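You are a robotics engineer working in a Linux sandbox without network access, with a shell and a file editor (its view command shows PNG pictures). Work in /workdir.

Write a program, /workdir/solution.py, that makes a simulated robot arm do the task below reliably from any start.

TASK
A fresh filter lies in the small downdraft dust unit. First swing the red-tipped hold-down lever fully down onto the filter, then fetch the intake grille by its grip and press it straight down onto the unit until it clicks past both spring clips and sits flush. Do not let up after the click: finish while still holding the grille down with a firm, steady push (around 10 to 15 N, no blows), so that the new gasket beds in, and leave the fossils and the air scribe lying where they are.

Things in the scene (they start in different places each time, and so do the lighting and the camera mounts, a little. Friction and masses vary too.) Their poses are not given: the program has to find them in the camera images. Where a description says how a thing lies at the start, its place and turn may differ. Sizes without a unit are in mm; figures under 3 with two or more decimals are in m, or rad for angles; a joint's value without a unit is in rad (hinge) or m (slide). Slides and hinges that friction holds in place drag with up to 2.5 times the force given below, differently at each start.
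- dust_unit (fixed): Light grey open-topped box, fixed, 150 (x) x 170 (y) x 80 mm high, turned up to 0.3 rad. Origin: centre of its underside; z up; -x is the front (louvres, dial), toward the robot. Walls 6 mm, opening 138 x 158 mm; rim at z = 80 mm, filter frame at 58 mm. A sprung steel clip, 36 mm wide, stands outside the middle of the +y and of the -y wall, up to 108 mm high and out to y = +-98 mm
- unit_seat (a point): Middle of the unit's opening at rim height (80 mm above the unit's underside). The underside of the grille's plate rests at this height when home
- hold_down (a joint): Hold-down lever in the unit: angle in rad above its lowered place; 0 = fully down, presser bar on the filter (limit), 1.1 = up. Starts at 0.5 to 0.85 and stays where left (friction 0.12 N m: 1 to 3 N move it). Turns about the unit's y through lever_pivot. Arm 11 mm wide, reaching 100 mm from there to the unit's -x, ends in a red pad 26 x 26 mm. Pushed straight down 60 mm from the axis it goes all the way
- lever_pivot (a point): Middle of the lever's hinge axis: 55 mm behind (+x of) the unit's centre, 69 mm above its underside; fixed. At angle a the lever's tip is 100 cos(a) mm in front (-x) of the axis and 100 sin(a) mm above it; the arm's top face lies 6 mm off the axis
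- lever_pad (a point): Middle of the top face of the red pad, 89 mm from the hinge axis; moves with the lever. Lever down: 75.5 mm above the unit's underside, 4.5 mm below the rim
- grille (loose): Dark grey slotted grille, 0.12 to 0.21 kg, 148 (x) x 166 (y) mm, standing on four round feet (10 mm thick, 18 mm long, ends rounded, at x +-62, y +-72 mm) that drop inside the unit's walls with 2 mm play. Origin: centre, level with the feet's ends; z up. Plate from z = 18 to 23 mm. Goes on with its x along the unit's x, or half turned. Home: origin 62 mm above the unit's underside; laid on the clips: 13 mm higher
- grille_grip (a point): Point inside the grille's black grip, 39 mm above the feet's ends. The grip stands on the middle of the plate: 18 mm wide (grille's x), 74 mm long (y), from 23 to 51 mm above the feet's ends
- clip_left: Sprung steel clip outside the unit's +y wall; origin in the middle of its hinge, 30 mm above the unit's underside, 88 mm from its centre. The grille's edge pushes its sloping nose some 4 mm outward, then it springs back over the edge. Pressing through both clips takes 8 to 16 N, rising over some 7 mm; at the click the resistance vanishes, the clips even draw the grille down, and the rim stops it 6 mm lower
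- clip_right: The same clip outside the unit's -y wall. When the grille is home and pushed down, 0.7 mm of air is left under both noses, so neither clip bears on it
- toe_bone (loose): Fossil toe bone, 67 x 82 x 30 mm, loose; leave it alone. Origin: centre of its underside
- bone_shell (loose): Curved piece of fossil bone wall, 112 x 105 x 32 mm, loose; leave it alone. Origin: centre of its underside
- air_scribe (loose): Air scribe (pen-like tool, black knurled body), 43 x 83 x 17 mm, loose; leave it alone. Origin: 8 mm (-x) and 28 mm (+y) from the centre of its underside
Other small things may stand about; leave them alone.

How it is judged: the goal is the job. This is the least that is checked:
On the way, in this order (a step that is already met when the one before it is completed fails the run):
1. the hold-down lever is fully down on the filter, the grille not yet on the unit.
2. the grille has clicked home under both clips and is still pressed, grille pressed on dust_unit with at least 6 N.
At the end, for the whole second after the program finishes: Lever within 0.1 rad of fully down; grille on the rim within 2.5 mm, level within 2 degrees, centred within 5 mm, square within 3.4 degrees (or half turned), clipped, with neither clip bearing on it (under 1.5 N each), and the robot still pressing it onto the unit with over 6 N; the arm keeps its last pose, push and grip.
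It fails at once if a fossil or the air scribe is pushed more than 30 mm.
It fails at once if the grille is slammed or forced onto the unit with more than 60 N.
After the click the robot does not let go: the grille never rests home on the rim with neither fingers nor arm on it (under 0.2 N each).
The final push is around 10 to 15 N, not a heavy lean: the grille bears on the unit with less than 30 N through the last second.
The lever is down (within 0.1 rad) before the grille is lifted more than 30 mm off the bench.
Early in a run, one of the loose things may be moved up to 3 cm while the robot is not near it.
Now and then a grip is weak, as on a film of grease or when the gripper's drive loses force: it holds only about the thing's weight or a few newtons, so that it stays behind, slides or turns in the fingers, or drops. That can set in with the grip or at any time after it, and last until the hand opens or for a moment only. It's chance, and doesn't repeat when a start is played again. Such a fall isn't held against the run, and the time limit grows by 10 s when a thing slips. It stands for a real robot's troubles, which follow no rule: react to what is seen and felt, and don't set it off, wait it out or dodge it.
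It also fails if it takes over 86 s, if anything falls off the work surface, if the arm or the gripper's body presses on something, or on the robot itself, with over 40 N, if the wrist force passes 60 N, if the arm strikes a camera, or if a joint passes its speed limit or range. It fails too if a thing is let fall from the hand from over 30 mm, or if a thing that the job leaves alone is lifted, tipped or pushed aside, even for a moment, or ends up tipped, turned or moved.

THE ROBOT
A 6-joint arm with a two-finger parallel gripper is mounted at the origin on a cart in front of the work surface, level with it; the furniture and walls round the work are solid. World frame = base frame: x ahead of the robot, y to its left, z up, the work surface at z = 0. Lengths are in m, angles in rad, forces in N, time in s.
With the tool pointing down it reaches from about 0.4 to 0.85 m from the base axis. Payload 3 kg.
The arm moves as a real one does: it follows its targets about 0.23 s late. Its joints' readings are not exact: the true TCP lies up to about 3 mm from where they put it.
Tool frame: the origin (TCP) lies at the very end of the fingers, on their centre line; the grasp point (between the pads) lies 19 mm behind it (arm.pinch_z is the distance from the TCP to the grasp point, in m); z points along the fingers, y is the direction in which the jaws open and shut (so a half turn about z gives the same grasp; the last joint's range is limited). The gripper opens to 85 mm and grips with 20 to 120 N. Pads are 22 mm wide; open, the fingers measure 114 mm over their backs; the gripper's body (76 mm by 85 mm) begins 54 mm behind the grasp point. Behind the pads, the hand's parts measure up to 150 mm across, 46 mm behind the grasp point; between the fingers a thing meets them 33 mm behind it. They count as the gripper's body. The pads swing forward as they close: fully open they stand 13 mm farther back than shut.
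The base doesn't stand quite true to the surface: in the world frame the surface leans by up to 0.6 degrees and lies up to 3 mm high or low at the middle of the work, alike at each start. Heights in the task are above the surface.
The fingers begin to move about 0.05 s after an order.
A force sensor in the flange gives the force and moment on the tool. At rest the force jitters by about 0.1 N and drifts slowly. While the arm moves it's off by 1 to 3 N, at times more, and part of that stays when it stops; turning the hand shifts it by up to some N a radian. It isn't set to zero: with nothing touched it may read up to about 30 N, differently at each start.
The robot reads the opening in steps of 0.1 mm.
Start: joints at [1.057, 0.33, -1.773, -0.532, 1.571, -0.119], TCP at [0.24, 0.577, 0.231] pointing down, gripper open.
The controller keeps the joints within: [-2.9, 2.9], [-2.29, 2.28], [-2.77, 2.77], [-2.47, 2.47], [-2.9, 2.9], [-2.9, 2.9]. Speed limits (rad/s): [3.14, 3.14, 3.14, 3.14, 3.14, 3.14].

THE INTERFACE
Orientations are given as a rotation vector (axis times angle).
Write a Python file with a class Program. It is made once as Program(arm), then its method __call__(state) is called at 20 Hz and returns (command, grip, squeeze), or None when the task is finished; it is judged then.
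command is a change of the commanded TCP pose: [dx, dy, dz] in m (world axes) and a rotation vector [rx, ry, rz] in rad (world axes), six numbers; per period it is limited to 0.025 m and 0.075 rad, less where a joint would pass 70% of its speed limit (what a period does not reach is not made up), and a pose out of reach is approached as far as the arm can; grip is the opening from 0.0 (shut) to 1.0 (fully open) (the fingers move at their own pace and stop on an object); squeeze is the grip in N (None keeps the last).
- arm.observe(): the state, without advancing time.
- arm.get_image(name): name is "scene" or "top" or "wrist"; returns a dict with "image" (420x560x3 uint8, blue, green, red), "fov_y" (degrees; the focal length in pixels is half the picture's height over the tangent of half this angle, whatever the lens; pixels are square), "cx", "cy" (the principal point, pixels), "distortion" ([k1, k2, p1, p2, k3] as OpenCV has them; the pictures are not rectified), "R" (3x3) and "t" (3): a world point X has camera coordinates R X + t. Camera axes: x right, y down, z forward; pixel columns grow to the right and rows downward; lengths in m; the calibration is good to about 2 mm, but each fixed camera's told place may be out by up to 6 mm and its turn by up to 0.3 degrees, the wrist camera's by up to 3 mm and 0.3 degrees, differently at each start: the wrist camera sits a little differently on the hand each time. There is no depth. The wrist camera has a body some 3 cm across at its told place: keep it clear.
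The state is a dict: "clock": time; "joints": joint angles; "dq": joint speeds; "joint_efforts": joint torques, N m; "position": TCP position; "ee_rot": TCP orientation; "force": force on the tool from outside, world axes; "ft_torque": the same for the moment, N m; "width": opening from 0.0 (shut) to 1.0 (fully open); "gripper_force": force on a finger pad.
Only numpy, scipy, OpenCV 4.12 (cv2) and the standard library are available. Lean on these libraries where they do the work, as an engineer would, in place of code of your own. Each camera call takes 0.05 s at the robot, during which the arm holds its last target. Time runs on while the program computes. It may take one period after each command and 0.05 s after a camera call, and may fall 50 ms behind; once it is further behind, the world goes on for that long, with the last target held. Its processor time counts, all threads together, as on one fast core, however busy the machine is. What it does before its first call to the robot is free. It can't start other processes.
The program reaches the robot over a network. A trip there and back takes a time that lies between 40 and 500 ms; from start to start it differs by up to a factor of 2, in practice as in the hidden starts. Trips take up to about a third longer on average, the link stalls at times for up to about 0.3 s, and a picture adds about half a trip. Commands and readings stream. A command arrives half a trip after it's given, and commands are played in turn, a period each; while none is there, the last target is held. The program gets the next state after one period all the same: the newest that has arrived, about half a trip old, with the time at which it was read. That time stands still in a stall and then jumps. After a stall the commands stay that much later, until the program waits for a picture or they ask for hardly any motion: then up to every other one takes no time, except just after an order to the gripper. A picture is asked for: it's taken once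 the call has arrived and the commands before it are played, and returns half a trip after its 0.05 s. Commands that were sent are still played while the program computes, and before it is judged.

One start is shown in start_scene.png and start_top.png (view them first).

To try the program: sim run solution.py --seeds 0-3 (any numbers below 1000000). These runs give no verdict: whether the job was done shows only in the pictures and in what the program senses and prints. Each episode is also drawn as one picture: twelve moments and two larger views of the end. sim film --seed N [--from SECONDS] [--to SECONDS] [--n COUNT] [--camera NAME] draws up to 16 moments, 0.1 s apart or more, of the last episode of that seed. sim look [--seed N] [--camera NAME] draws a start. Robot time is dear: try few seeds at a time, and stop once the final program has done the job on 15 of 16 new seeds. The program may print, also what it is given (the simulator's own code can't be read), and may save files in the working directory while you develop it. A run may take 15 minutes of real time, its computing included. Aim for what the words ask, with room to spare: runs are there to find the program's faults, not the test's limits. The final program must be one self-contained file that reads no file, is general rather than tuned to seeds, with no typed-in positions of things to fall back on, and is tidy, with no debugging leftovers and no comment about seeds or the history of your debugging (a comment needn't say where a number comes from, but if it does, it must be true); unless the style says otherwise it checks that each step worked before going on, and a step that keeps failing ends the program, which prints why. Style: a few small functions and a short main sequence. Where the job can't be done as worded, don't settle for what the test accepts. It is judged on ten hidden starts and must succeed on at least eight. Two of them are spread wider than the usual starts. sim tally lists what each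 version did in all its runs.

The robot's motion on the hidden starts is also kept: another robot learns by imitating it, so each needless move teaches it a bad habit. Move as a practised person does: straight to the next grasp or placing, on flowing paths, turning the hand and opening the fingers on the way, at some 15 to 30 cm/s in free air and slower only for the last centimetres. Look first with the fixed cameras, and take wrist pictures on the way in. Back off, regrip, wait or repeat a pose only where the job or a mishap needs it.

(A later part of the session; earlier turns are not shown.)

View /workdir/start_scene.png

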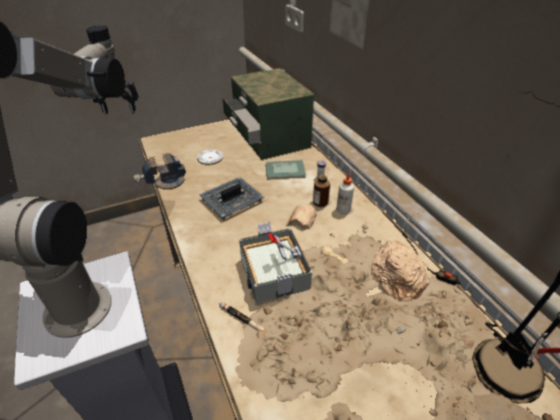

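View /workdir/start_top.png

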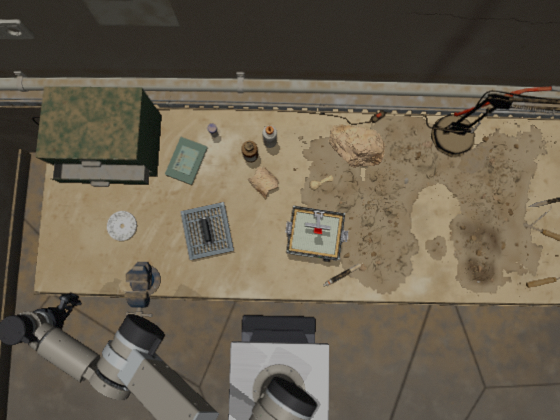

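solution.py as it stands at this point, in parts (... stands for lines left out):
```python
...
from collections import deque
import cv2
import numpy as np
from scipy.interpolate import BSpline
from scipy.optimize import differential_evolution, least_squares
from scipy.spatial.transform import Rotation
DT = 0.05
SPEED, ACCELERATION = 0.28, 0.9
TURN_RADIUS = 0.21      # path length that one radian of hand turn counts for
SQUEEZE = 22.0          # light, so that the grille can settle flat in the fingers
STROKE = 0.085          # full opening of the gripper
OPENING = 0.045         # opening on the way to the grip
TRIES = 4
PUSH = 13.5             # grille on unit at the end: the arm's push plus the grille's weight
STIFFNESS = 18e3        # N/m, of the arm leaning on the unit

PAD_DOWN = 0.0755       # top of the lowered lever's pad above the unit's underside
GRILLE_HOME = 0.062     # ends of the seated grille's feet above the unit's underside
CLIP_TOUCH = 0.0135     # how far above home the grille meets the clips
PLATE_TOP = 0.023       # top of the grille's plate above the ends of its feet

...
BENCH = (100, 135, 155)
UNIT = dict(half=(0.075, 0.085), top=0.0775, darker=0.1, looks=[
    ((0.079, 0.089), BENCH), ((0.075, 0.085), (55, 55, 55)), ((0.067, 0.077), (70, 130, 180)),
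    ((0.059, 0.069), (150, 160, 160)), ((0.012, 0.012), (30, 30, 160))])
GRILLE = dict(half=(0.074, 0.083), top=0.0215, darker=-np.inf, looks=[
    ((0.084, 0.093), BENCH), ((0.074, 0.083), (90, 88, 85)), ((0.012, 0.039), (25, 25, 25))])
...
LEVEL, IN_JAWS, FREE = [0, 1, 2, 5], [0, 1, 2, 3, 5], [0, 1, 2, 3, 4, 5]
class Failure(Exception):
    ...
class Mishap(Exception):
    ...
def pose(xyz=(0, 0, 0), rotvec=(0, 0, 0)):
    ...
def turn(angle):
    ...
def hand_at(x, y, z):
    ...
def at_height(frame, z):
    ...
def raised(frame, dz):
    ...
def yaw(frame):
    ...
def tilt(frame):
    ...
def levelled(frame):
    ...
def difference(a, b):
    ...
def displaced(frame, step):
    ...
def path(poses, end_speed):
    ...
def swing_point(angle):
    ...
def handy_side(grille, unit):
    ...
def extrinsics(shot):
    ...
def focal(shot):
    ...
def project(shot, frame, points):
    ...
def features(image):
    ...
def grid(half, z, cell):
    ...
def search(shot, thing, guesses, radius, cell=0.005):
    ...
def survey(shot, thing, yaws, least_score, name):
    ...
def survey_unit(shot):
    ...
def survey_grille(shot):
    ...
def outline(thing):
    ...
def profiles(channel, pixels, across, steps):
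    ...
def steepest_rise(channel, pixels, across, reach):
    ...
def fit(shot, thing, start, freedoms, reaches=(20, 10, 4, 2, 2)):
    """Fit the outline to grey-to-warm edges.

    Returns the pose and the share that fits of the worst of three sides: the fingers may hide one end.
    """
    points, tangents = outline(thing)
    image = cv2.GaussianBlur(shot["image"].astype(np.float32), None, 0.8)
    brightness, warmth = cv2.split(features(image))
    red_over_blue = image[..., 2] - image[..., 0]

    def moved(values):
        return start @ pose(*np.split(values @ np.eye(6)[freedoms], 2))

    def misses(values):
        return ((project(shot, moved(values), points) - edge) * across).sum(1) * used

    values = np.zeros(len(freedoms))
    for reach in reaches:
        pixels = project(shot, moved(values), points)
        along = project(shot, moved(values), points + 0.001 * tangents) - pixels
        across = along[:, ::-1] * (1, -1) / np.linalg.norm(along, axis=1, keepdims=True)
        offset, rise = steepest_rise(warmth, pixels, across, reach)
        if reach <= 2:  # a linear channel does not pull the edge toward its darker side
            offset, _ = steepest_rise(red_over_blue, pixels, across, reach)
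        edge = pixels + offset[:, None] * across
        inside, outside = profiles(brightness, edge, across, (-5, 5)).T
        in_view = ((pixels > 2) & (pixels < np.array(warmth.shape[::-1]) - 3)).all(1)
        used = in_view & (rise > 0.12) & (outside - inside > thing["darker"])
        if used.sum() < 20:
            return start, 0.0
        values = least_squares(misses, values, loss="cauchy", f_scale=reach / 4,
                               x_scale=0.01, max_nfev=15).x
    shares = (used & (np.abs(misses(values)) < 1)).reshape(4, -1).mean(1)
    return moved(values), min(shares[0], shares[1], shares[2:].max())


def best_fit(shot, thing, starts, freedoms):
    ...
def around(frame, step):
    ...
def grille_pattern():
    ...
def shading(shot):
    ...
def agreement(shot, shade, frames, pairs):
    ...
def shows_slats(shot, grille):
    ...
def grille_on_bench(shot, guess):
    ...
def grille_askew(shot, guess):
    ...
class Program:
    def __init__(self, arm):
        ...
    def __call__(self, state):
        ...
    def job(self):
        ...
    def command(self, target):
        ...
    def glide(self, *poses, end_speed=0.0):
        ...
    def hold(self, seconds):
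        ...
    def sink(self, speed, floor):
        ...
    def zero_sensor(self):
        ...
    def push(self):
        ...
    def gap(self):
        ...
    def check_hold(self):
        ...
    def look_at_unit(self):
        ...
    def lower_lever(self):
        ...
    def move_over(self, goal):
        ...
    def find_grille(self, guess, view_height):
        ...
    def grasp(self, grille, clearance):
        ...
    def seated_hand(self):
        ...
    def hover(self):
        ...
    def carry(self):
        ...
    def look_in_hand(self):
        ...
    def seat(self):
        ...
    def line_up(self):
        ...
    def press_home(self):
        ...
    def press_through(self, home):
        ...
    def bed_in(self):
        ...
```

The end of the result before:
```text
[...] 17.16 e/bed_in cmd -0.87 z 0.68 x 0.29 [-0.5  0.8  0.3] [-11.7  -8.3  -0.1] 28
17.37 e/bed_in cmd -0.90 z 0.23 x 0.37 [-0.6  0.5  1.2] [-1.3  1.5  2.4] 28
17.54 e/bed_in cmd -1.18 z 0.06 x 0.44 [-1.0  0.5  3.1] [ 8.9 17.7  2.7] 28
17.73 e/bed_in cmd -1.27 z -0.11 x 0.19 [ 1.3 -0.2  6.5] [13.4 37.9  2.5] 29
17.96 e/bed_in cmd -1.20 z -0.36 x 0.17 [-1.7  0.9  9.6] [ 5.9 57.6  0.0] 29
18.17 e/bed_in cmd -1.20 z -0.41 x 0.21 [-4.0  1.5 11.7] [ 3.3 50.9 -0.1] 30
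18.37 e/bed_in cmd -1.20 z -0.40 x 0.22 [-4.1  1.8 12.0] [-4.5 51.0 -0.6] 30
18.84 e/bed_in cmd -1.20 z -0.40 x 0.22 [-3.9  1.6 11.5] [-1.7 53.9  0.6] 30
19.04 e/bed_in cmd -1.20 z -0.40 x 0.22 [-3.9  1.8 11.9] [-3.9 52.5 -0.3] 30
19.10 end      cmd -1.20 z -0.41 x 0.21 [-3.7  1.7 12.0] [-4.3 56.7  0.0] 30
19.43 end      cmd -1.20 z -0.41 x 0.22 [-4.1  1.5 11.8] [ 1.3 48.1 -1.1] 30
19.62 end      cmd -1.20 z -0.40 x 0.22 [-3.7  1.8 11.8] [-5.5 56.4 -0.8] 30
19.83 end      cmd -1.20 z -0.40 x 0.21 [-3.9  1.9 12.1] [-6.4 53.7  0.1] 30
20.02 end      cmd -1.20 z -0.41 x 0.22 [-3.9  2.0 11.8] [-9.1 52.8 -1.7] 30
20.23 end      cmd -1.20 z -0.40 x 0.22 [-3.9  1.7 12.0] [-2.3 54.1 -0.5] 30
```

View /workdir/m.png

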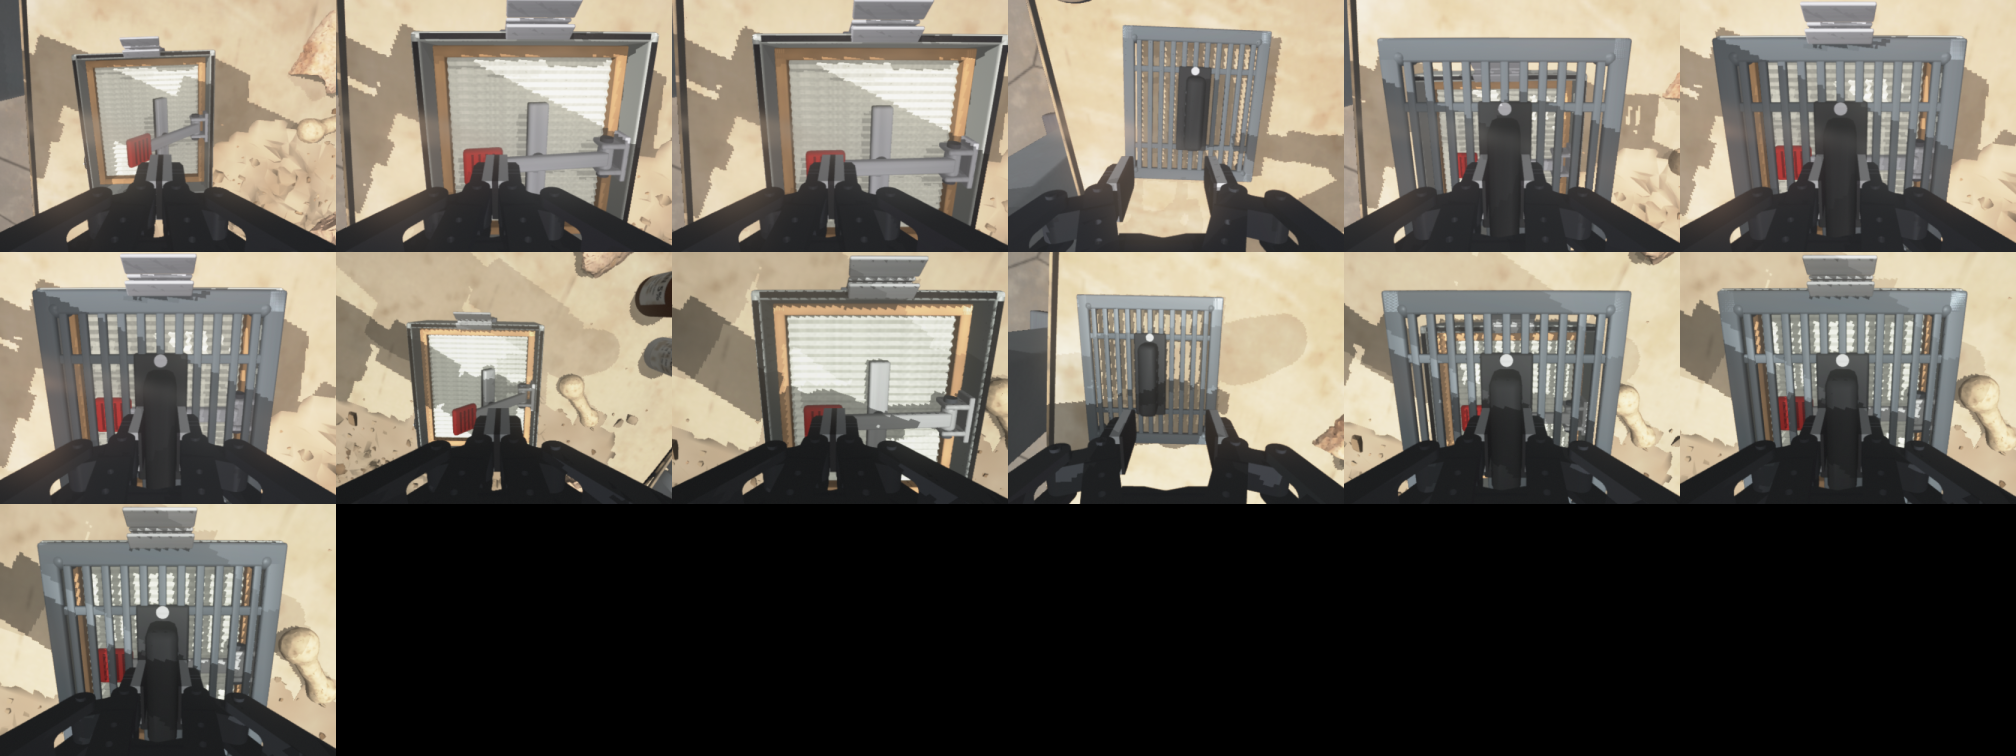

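```bash
cd /workdir; cat > t9.py <<'E'
exec(open('an.py').read().split('n=int(sys')[0])
D=load(sorted(glob.glob('d/q_*'))[-2]);o=[]
for k in(2,3):
    d=D['shots'][k][1];T,_=fit(d,UNIT,D['unit'],LEVEL);P,tg=outline(UNIT);px=project(d,T,P);al=project(d,T,P+.001*tg)-px;ac=al[:,::-1]*(1,-1)/np.linalg.norm(al,axis=1,keepdims=True)
    im=cv2.GaussianBlur(d['image'].astype(np.float32),None,.8);b,w=cv2.split(features(im));off,rise=steepest_rise(w,px,ac,2);off,_=steepest_rise(im[...,2]-im[...,0],px,ac,2);i,ou=profiles(b,px,ac,(-5,5)).T
    print((rise>.12).reshape(4,-1).mean(1)*100,(ou-i>.1).reshape(4,-1).mean(1)*100,(abs(off)<1).reshape(4,-1).mean(1)*100);print(rise[:64]*10)
    v=cv2.resize(d['image'],None,fx=2,fy=2)
    for p,a,c,e in zip(px,rise>.12,ou-i>.1,abs(off)<1): cv2.circle(v,tuple(np.round(p*2+.5).astype(int)),2,(255,0,0) if not a else (0,0,255) if not c else (0,255,255) if not e else (0,255,0))
    o.append(v)
cv2.imwrite('m.png',np.hstack(o))
E
python3 t9.py
```

View /workdir/m.png

```text
[ 56.2 100.0   0.0 100.0] [ 56.2 100.0   0.0 100.0] [ 81.2 100.0  40.6 100.0]
[0.2 1.2 1.4 1.3 1.3 1.2 1.2 1.4 1.3 1.2 1.2 1.2 1.2 1.2 1.2 1.2 1.2 1.1 1.1 1.3 1.4 1.3 1.1 0.8 0.9 0.7 0.7 0.6 0.5 0.4 0.3 0.2 2.8 3.5 3.2 2.9 2.6 2.4 2.6 2.2 2.3 2.3 2.8 2.4 2.0 2.2 2.1 2.4 2.3 2.3 2.3 2.0 2.1 2.2
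 2.2 2.2 2.2 2.1 2.3 2.2 2.2 2.3 2.2 1.9]
[ 28.1  81.2   0.0 100.0] [ 65.6  84.4   0.0 100.0] [ 84.4  90.6  12.5 100.0]
[0.2 0.2 0.2 0.2 0.2 0.3 0.3 0.2 0.1 0.2 0.1 0.3 0.5 0.3 0.2 0.7 0.5 0.7 0.8 0.3 0.4 0.6 1.0 1.5 2.0 2.4 2.2 2.2 2.6 2.2 2.7 2.4 0.1 0.1 0.1 0.0 0.1 0.3 3.3 3.3 3.0 2.8 2.5 2.8 2.7 2.7 2.8 3.0 3.0 2.4 2.7 2.8 3.0 2.9
 3.0 2.9 2.9 2.8 3.0 2.7 3.2 3.6 3.1 3.3]
```

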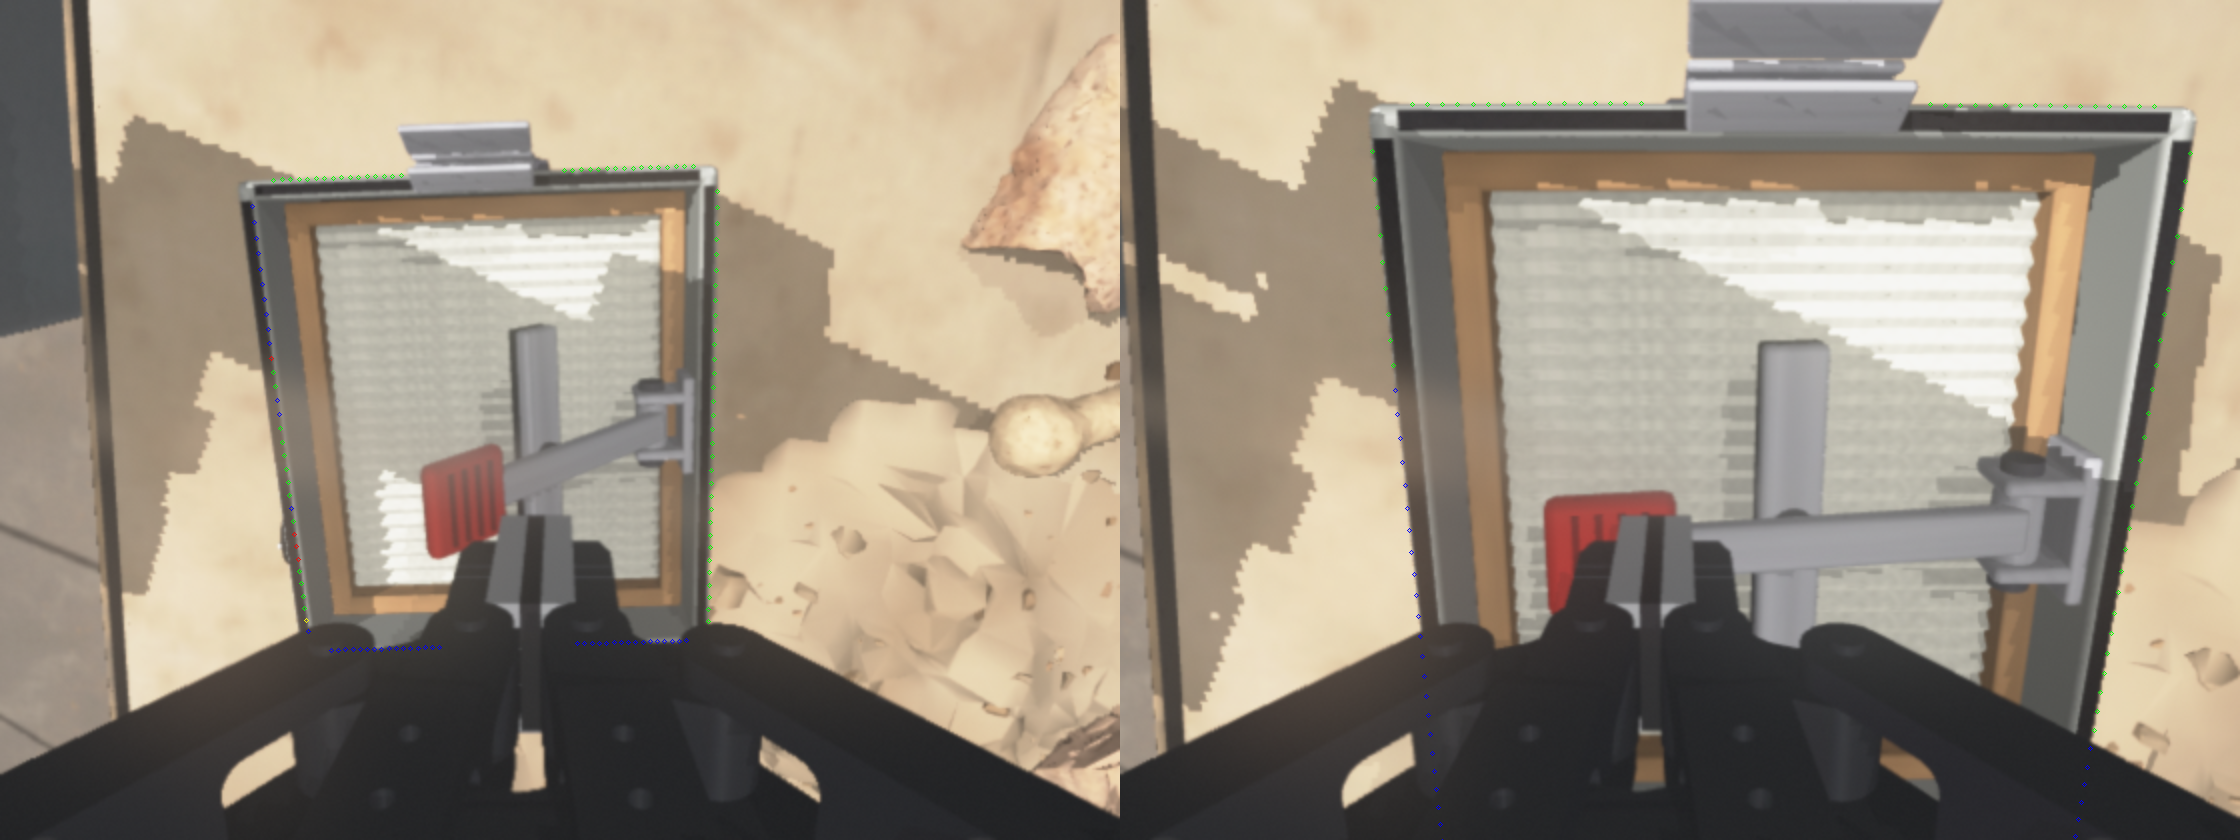

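```bash
cd /workdir; cat > t10.py <<'E'
exec(open('an.py').read().split('n=int(sys')[0])
import types
from multiprocessing import Pool
cv2.setNumThreads(1)
src=open('solution.py').read()
def variant(w,lin,thr):
    s=src.replace("    red_over_blue = image[..., 2] - image[..., 0]\n","    red_over_blue = image[..., 2] - image[..., 0]\n    warmth=%f*warmth+red_over_blue*%f\n"%(w,lin)).replace("rise > 0.12","rise > %f"%thr)
    m=types.ModuleType('m');exec(s,m.__dict__);return m
Ds={}
for f in sorted(glob.glob('d/q_*')):
    D=load(f);Ds[tuple(np.round(D['unit'][:2,3],2))]=D
Ds=list(Ds.values())
def glare(d,rng):
    im=d['image'].astype(np.float32);g=im.mean(-1,keepdims=True);im=g+(im-g)*.8
    y,x=np.mgrid[:420,:560];c=rng.uniform((50,50),(510,330));v=np.exp(-((x-c[0])**2+(y-c[1])**2)/2/90**2)[...,None]
    return dict(d,image=np.clip(im+v*(18,26,38),0,255).astype(np.uint8))
def run(p):
    m=variant(*p);rng=np.random.default_rng(1);out={}
    for D in Ds:
        sh=[x[1] for x in D['shots']];U=D['unit'];n=4
        while n<len(sh) and grille_on_bench(sh[n],at_height(handy_side(survey_grille(sh[1]),U),U[2,3])) is None: n+=1
        items=[('U1',sh[2],m.UNIT,U,LEVEL,.012),('U2',sh[3],m.UNIT,U,LEVEL,.003)]
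        if n<len(sh): items+=[('G',sh[n],m.GRILLE,grille_on_bench(sh[n],at_height(handy_side(survey_grille(sh[1]),U),U[2,3])),FREE,.004)]
        if D['inh'] is not None and D['log'][-1][2]=='end' and len(sh) in(8,9): items+=[('H',sh[-3],m.GRILLE,np.linalg.inv(extrinsics(sh[-3]))@D['hic']@D['inh'],IN_JAWS,.003)]
        for name,d,th,T,fr,e in items:
            for gl in(0,1,1,1):
                dd=glare(d,rng) if gl else d
                S=T@pose(rng.uniform(-e,e,3)*(1,1,.3),(0,0,rng.uniform(-4,4)*e))
                R=m.best_fit(dd,th,m.around(S,.015)[:9] if name[0]=='U' else [S],fr)
                out.setdefault((name,gl),[]).append((9,0) if R is None else (np.linalg.norm(R[:3,3]-T[:3,3])*1e3,m.fit(dd,th,R,fr,reaches=(2,))[1]))
    return str(p)+''.join('\n  %s n=%d none=%d err max %.1f share min %.2f p10 %.2f'%(k,len(v),sum(x[1]==0 for x in v),max([x[0] for x in v if x[1]]),min(x[1] for x in v),np.percentile([x[1] for x in v],10)) for k,v in sorted(out.items()))
with Pool(4) as P:
    for r in P.map(run,[(1,0,.12),(.5,.01,.12),(0,.015,.1),(.25,.015,.12)]): print(r)
E
OMP_NUM_THREADS=1 python3 t10.py
```

```text
(1, 0, 0.12)
  ('G', 0) n=12 none=0 err max 0.1 share min 0.66 p10 0.72
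  ('G', 1) n=36 none=0 err max 0.1 share min 0.66 p10 0.72
  ('H', 0) n=8 none=0 err max 1.3 share min 0.62 p10 0.65
  ('H', 1) n=24 none=0 err max 1.3 share min 0.62 p10 0.66
  ('U1', 0) n=12 none=0 err max 2.8 share min 0.38 p10 0.57
  ('U1', 1) n=36 none=11 err max 7.0 share min 0.00 p10 0.00
  ('U2', 0) n=12 none=1 err max 0.0 share min 0.00 p10 0.60
  ('U2', 1) n=36 none=7 err max 0.1 share min 0.00 p10 0.00
(0.5, 0.01, 0.12)
  ('G', 0) n=12 none=0 err max 0.0 share min 0.66 p10 0.72
  ('G', 1) n=36 none=0 err max 0.1 share min 0.66 p10 0.72
  ('H', 0) n=8 none=0 err max 1.3 share min 0.66 p10 0.66
  ('H', 1) n=24 none=0 err max 1.3 share min 0.62 p10 0.66
  ('U1', 0) n=12 none=0 err max 2.8 share min 0.69 p10 0.78
  ('U1', 1) n=36 none=0 err max 2.8 share min 0.69 p10 0.75
  ('U2', 0) n=12 none=0 err max 0.1 share min 0.59 p10 0.63
  ('U2', 1) n=36 none=0 err max 0.1 share min 0.59 p10 0.62
(0, 0.015, 0.1)
  ('G', 0) n=12 none=0 err max 0.0 share min 0.69 p10 0.72
  ('G', 1) n=36 none=0 err max 0.1 share min 0.66 p10 0.72
  ('H', 0) n=8 none=0 err max 1.3 share min 0.66 p10 0.66
  ('H', 1) n=24 none=0 err max 1.3 share min 0.62 p10 0.66
  ('U1', 0) n=12 none=0 err max 2.8 share min 0.69 p10 0.78
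  ('U1', 1) n=36 none=0 err max 2.8 share min 0.69 p10 0.78
  ('U2', 0) n=12 none=0 err max 0.0 share min 0.59 p10 0.63
  ('U2', 1) n=36 none=0 err max 0.1 share min 0.59 p10 0.62
(0.25, 0.015, 0.12)
  ('G', 0) n=12 none=0 err max 0.0 share min 0.69 p10 0.72
  ('G', 1) n=36 none=0 err max 0.1 share min 0.66 p10 0.72
  ('H', 0) n=8 none=0 err max 1.3 share min 0.62 p10 0.65
  ('H', 1) n=24 none=0 err max 1.3 share min 0.62 p10 0.63
  ('U1', 0) n=12 none=0 err max 2.8 share min 0.69 p10 0.78
  ('U1', 1) n=36 none=0 err max 2.8 share min 0.69 p10 0.78
  ('U2', 0) n=12 none=0 err max 0.1 share min 0.59 p10 0.63
  ('U2', 1) n=36 none=0 err max 0.1 share min 0.59 p10 0.62
```

```bash
cd /workdir; python3 - <<'E'
s=open('solution.py').read()
def rep(a,b,n=1):
    global s
    assert s.count(a)==n,a
    s=s.replace(a,b)
rep('''    red_over_blue = image[..., 2] - image[..., 0]
''','''    red_over_blue = image[..., 2] - image[..., 0]
    warmth = 0.5 * warmth + 0.01 * red_over_blue  # the ratio holds in shade, the difference in glare
''')
rep('STIFFNESS = 18e3 ','STIFFNESS = 24e3 ')
open('solution.py','w').write(s)
E
sim run solution.py --seeds 200-215 | grep -v drawn | sed 's/(forces smoothed.*limit)//'; ls -t pics | head -2
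```

```text
seed 200: ran (17.8 s, 0.15 s of it while the program computed)
  peaks : {'wrist_N': 27.1, 'joint_speed': 0.38}
  printed:
    Done: the grille is home and bears on the unit with 12.5 N.
seed 201: ran (19.37 s, 0.14 s of it while the program computed)
  peaks : {'wrist_N': 28.41, 'joint_speed': 0.3}
  printed:
    Done: the grille is home and bears on the unit with 12.3 N.
seed 202: ran (20.97 s, 0.14 s of it while the program computed)
  peaks : {'wrist_N': 31.02, 'joint_speed': 0.31}
  printed:
    Done: the grille is home and bears on the unit with 12.0 N.
seed 203: ran (20.99 s, 0.15 s of it while the program computed)
  peaks : {'wrist_N': 27.54, 'joint_speed': 0.22}
  printed:
    Done: the grille is home and bears on the unit with 15.5 N.
seed 204: ran (19.89 s, 0.21 s of it while the program computed)
  peaks : {'wrist_N': 29.89, 'joint_speed': 0.25}
  printed:
    Done: the grille is home and bears on the unit with 13.5 N.
seed 205: ran (20.88 s, 0.23 s of it while the program computed)
  peaks : {'wrist_N': 30.51, 'joint_speed': 0.37}
  printed:
    Done: the grille is home and bears on the unit with 12.3 N.
seed 206: ran (29.54 s, 0.12 s of it while the program computed)
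  peaks : {'wrist_N': 27.71, 'joint_speed': 0.26}
  printed:
    Done: the grille is home and bears on the unit with 11.6 N.
seed 207: ran (19.22 s, 0.15 s of it while the program computed)
  peaks : {'wrist_N': 30.21, 'joint_speed': 0.38}
  printed:
    Done: the grille is home and bears on the unit with 12.2 N.
seed 208: ran (21.45 s, 0.1 s of it while the program computed)
  peaks : {'wrist_N': 27.35, 'joint_speed': 0.4}
  printed:
    Done: the grille is home and bears on the unit with 12.7 N.
seed 209: ran (21.32 s, 0.13 s of it while the program computed)
  peaks : {'wrist_N': 24.35, 'joint_speed': 0.31}
  printed:
    Done: the grille is home and bears on the unit with 12.4 N.
seed 210: ran (18.54 s, 0.22 s of it while the program computed)
  peaks : {'wrist_N': 24.25, 'joint_speed': 0.31}
  printed:
    Done: the grille is home and bears on the unit with 11.0 N.
seed 211: ran (21.98 s, 0.17 s of it while the program computed)
  peaks : {'wrist_N': 29.79, 'joint_speed': 0.3}
  printed:
    Done: the grille is home and bears on the unit with 14.7 N.
seed 212: ran (31.54 s, 0.15 s of it while the program computed)
  peaks : {'wrist_N': 27.48, 'joint_speed': 0.41}
  printed:
    Done: the grille is home and bears on the unit with 10.4 N.
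seed 213: ran (22.72 s, 0.32 s of it while the program computed)
  peaks : {'wrist_N': 31.22, 'joint_speed': 0.25}
  printed:
    Done: the grille is home and bears on the unit with 12.2 N.
seed 214: ran (20.06 s, 0.17 s of it while the program computed)
  peaks : {'wrist_N': 28.92, 'joint_speed': 0.28}
  printed:
    Done: the grille is home and bears on the unit with 12.2 N.
seed 215: ran (20.5 s, 0.14 s of it while the program computed)
  peaks : {'wrist_N': 32.66, 'joint_speed': 0.42}
  printed:
    Done: the grille is home and bears on the unit with 12.2 N.
16 run
film_52_215.png
film_52_214.png
```

```bash
cd /workdir; python3 -c "
import cv2,numpy as np
I=[cv2.imread(f'pics/film_52_{s}.png') for s in range(200,216)]
a=[cv2.resize(i[675:,:600],None,fx=.8,fy=.8,interpolation=cv2.INTER_AREA) for i in I]
cv2.imwrite('m.png',np.vstack([np.hstack(a[i:i+4]) for i in range(0,16,4)]))
# first against last scene frame: what has changed on the bench
b=[cv2.resize(np.hstack([i[50:200,60:260],i[500:650,960:1160]]),None,fx=1.2,fy=1.2) for i in I]
cv2.imwrite('m0.png',np.vstack([np.hstack(b[i:i+4]) for i in range(0,16,4)]))"; sim film --seed 206 --from 9 --to 29 --n 16 --camera wrist; sim film --seed 212 --from 9 --to 31 --n 16 --camera wrist; sim tally
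```

View /workdir/m.png

View /workdir/m0.png

```text
picture: /workdir/pics/part_3_206.png
picture: /workdir/pics/part_4_212.png
versions 1-5: 11 runs
version 6, dev.py: 4 runs, on seeds 3,13-14,21; peak wrist force 57 N, highest fall 0 mm, largest shift of a thing to be left alone 0 mm
version 7, drop5.py: 1 runs, on seeds 5; peak wrist force 27 N, highest fall 46 mm, largest shift of a thing to be left alone 0 mm
version 8, drop6.py: 1 runs, on seeds 6; peak wrist force 78 N, highest fall 32 mm, largest shift of a thing to be left alone 0 mm
version 9, drop7.py: 1 runs, on seeds 7; peak wrist force 68 N, highest fall 21 mm, largest shift of a thing to be left alone 0 mm
version 10, drop8.py: 1 runs, on seeds 8; peak wrist force 64 N, highest fall 27 mm, largest shift of a thing to be left alone 0 mm
version 11, drop6.py: 1 runs, on seeds 6; peak wrist force 24 N, highest fall 33 mm, largest shift of a thing to be left alone 0 mm
version 12, drop7.py: 1 runs, on seeds 7; peak wrist force 28 N, highest fall 22 mm, largest shift of a thing to be left alone 0 mm
version 13, drop8.py: 1 runs, on seeds 8; peak wrist force 31 N, highest fall 16 mm, largest shift of a thing to be left alone 0 mm
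version 14, dev.py: 4 runs, on seeds 20,23,28-29; peak wrist force 31 N, highest fall 0 mm, largest shift of a thing to be left alone 0 mm
version 15, solution.py: 8 runs, on seeds 100-107; peak wrist force 34 N, highest fall 0 mm, largest shift of a thing to be left alone 0 mm
version 16, dev.py: 2 runs, on seeds 103,106; peak wrist force 27 N, highest fall 0 mm, largest shift of a thing to be left alone 0 mm
version 17, solution.py as it stands: 16 runs, on seeds 200-215; peak wrist force 33 N, highest fall 0 mm, largest shift of a thing to be left alone 0 mm
```

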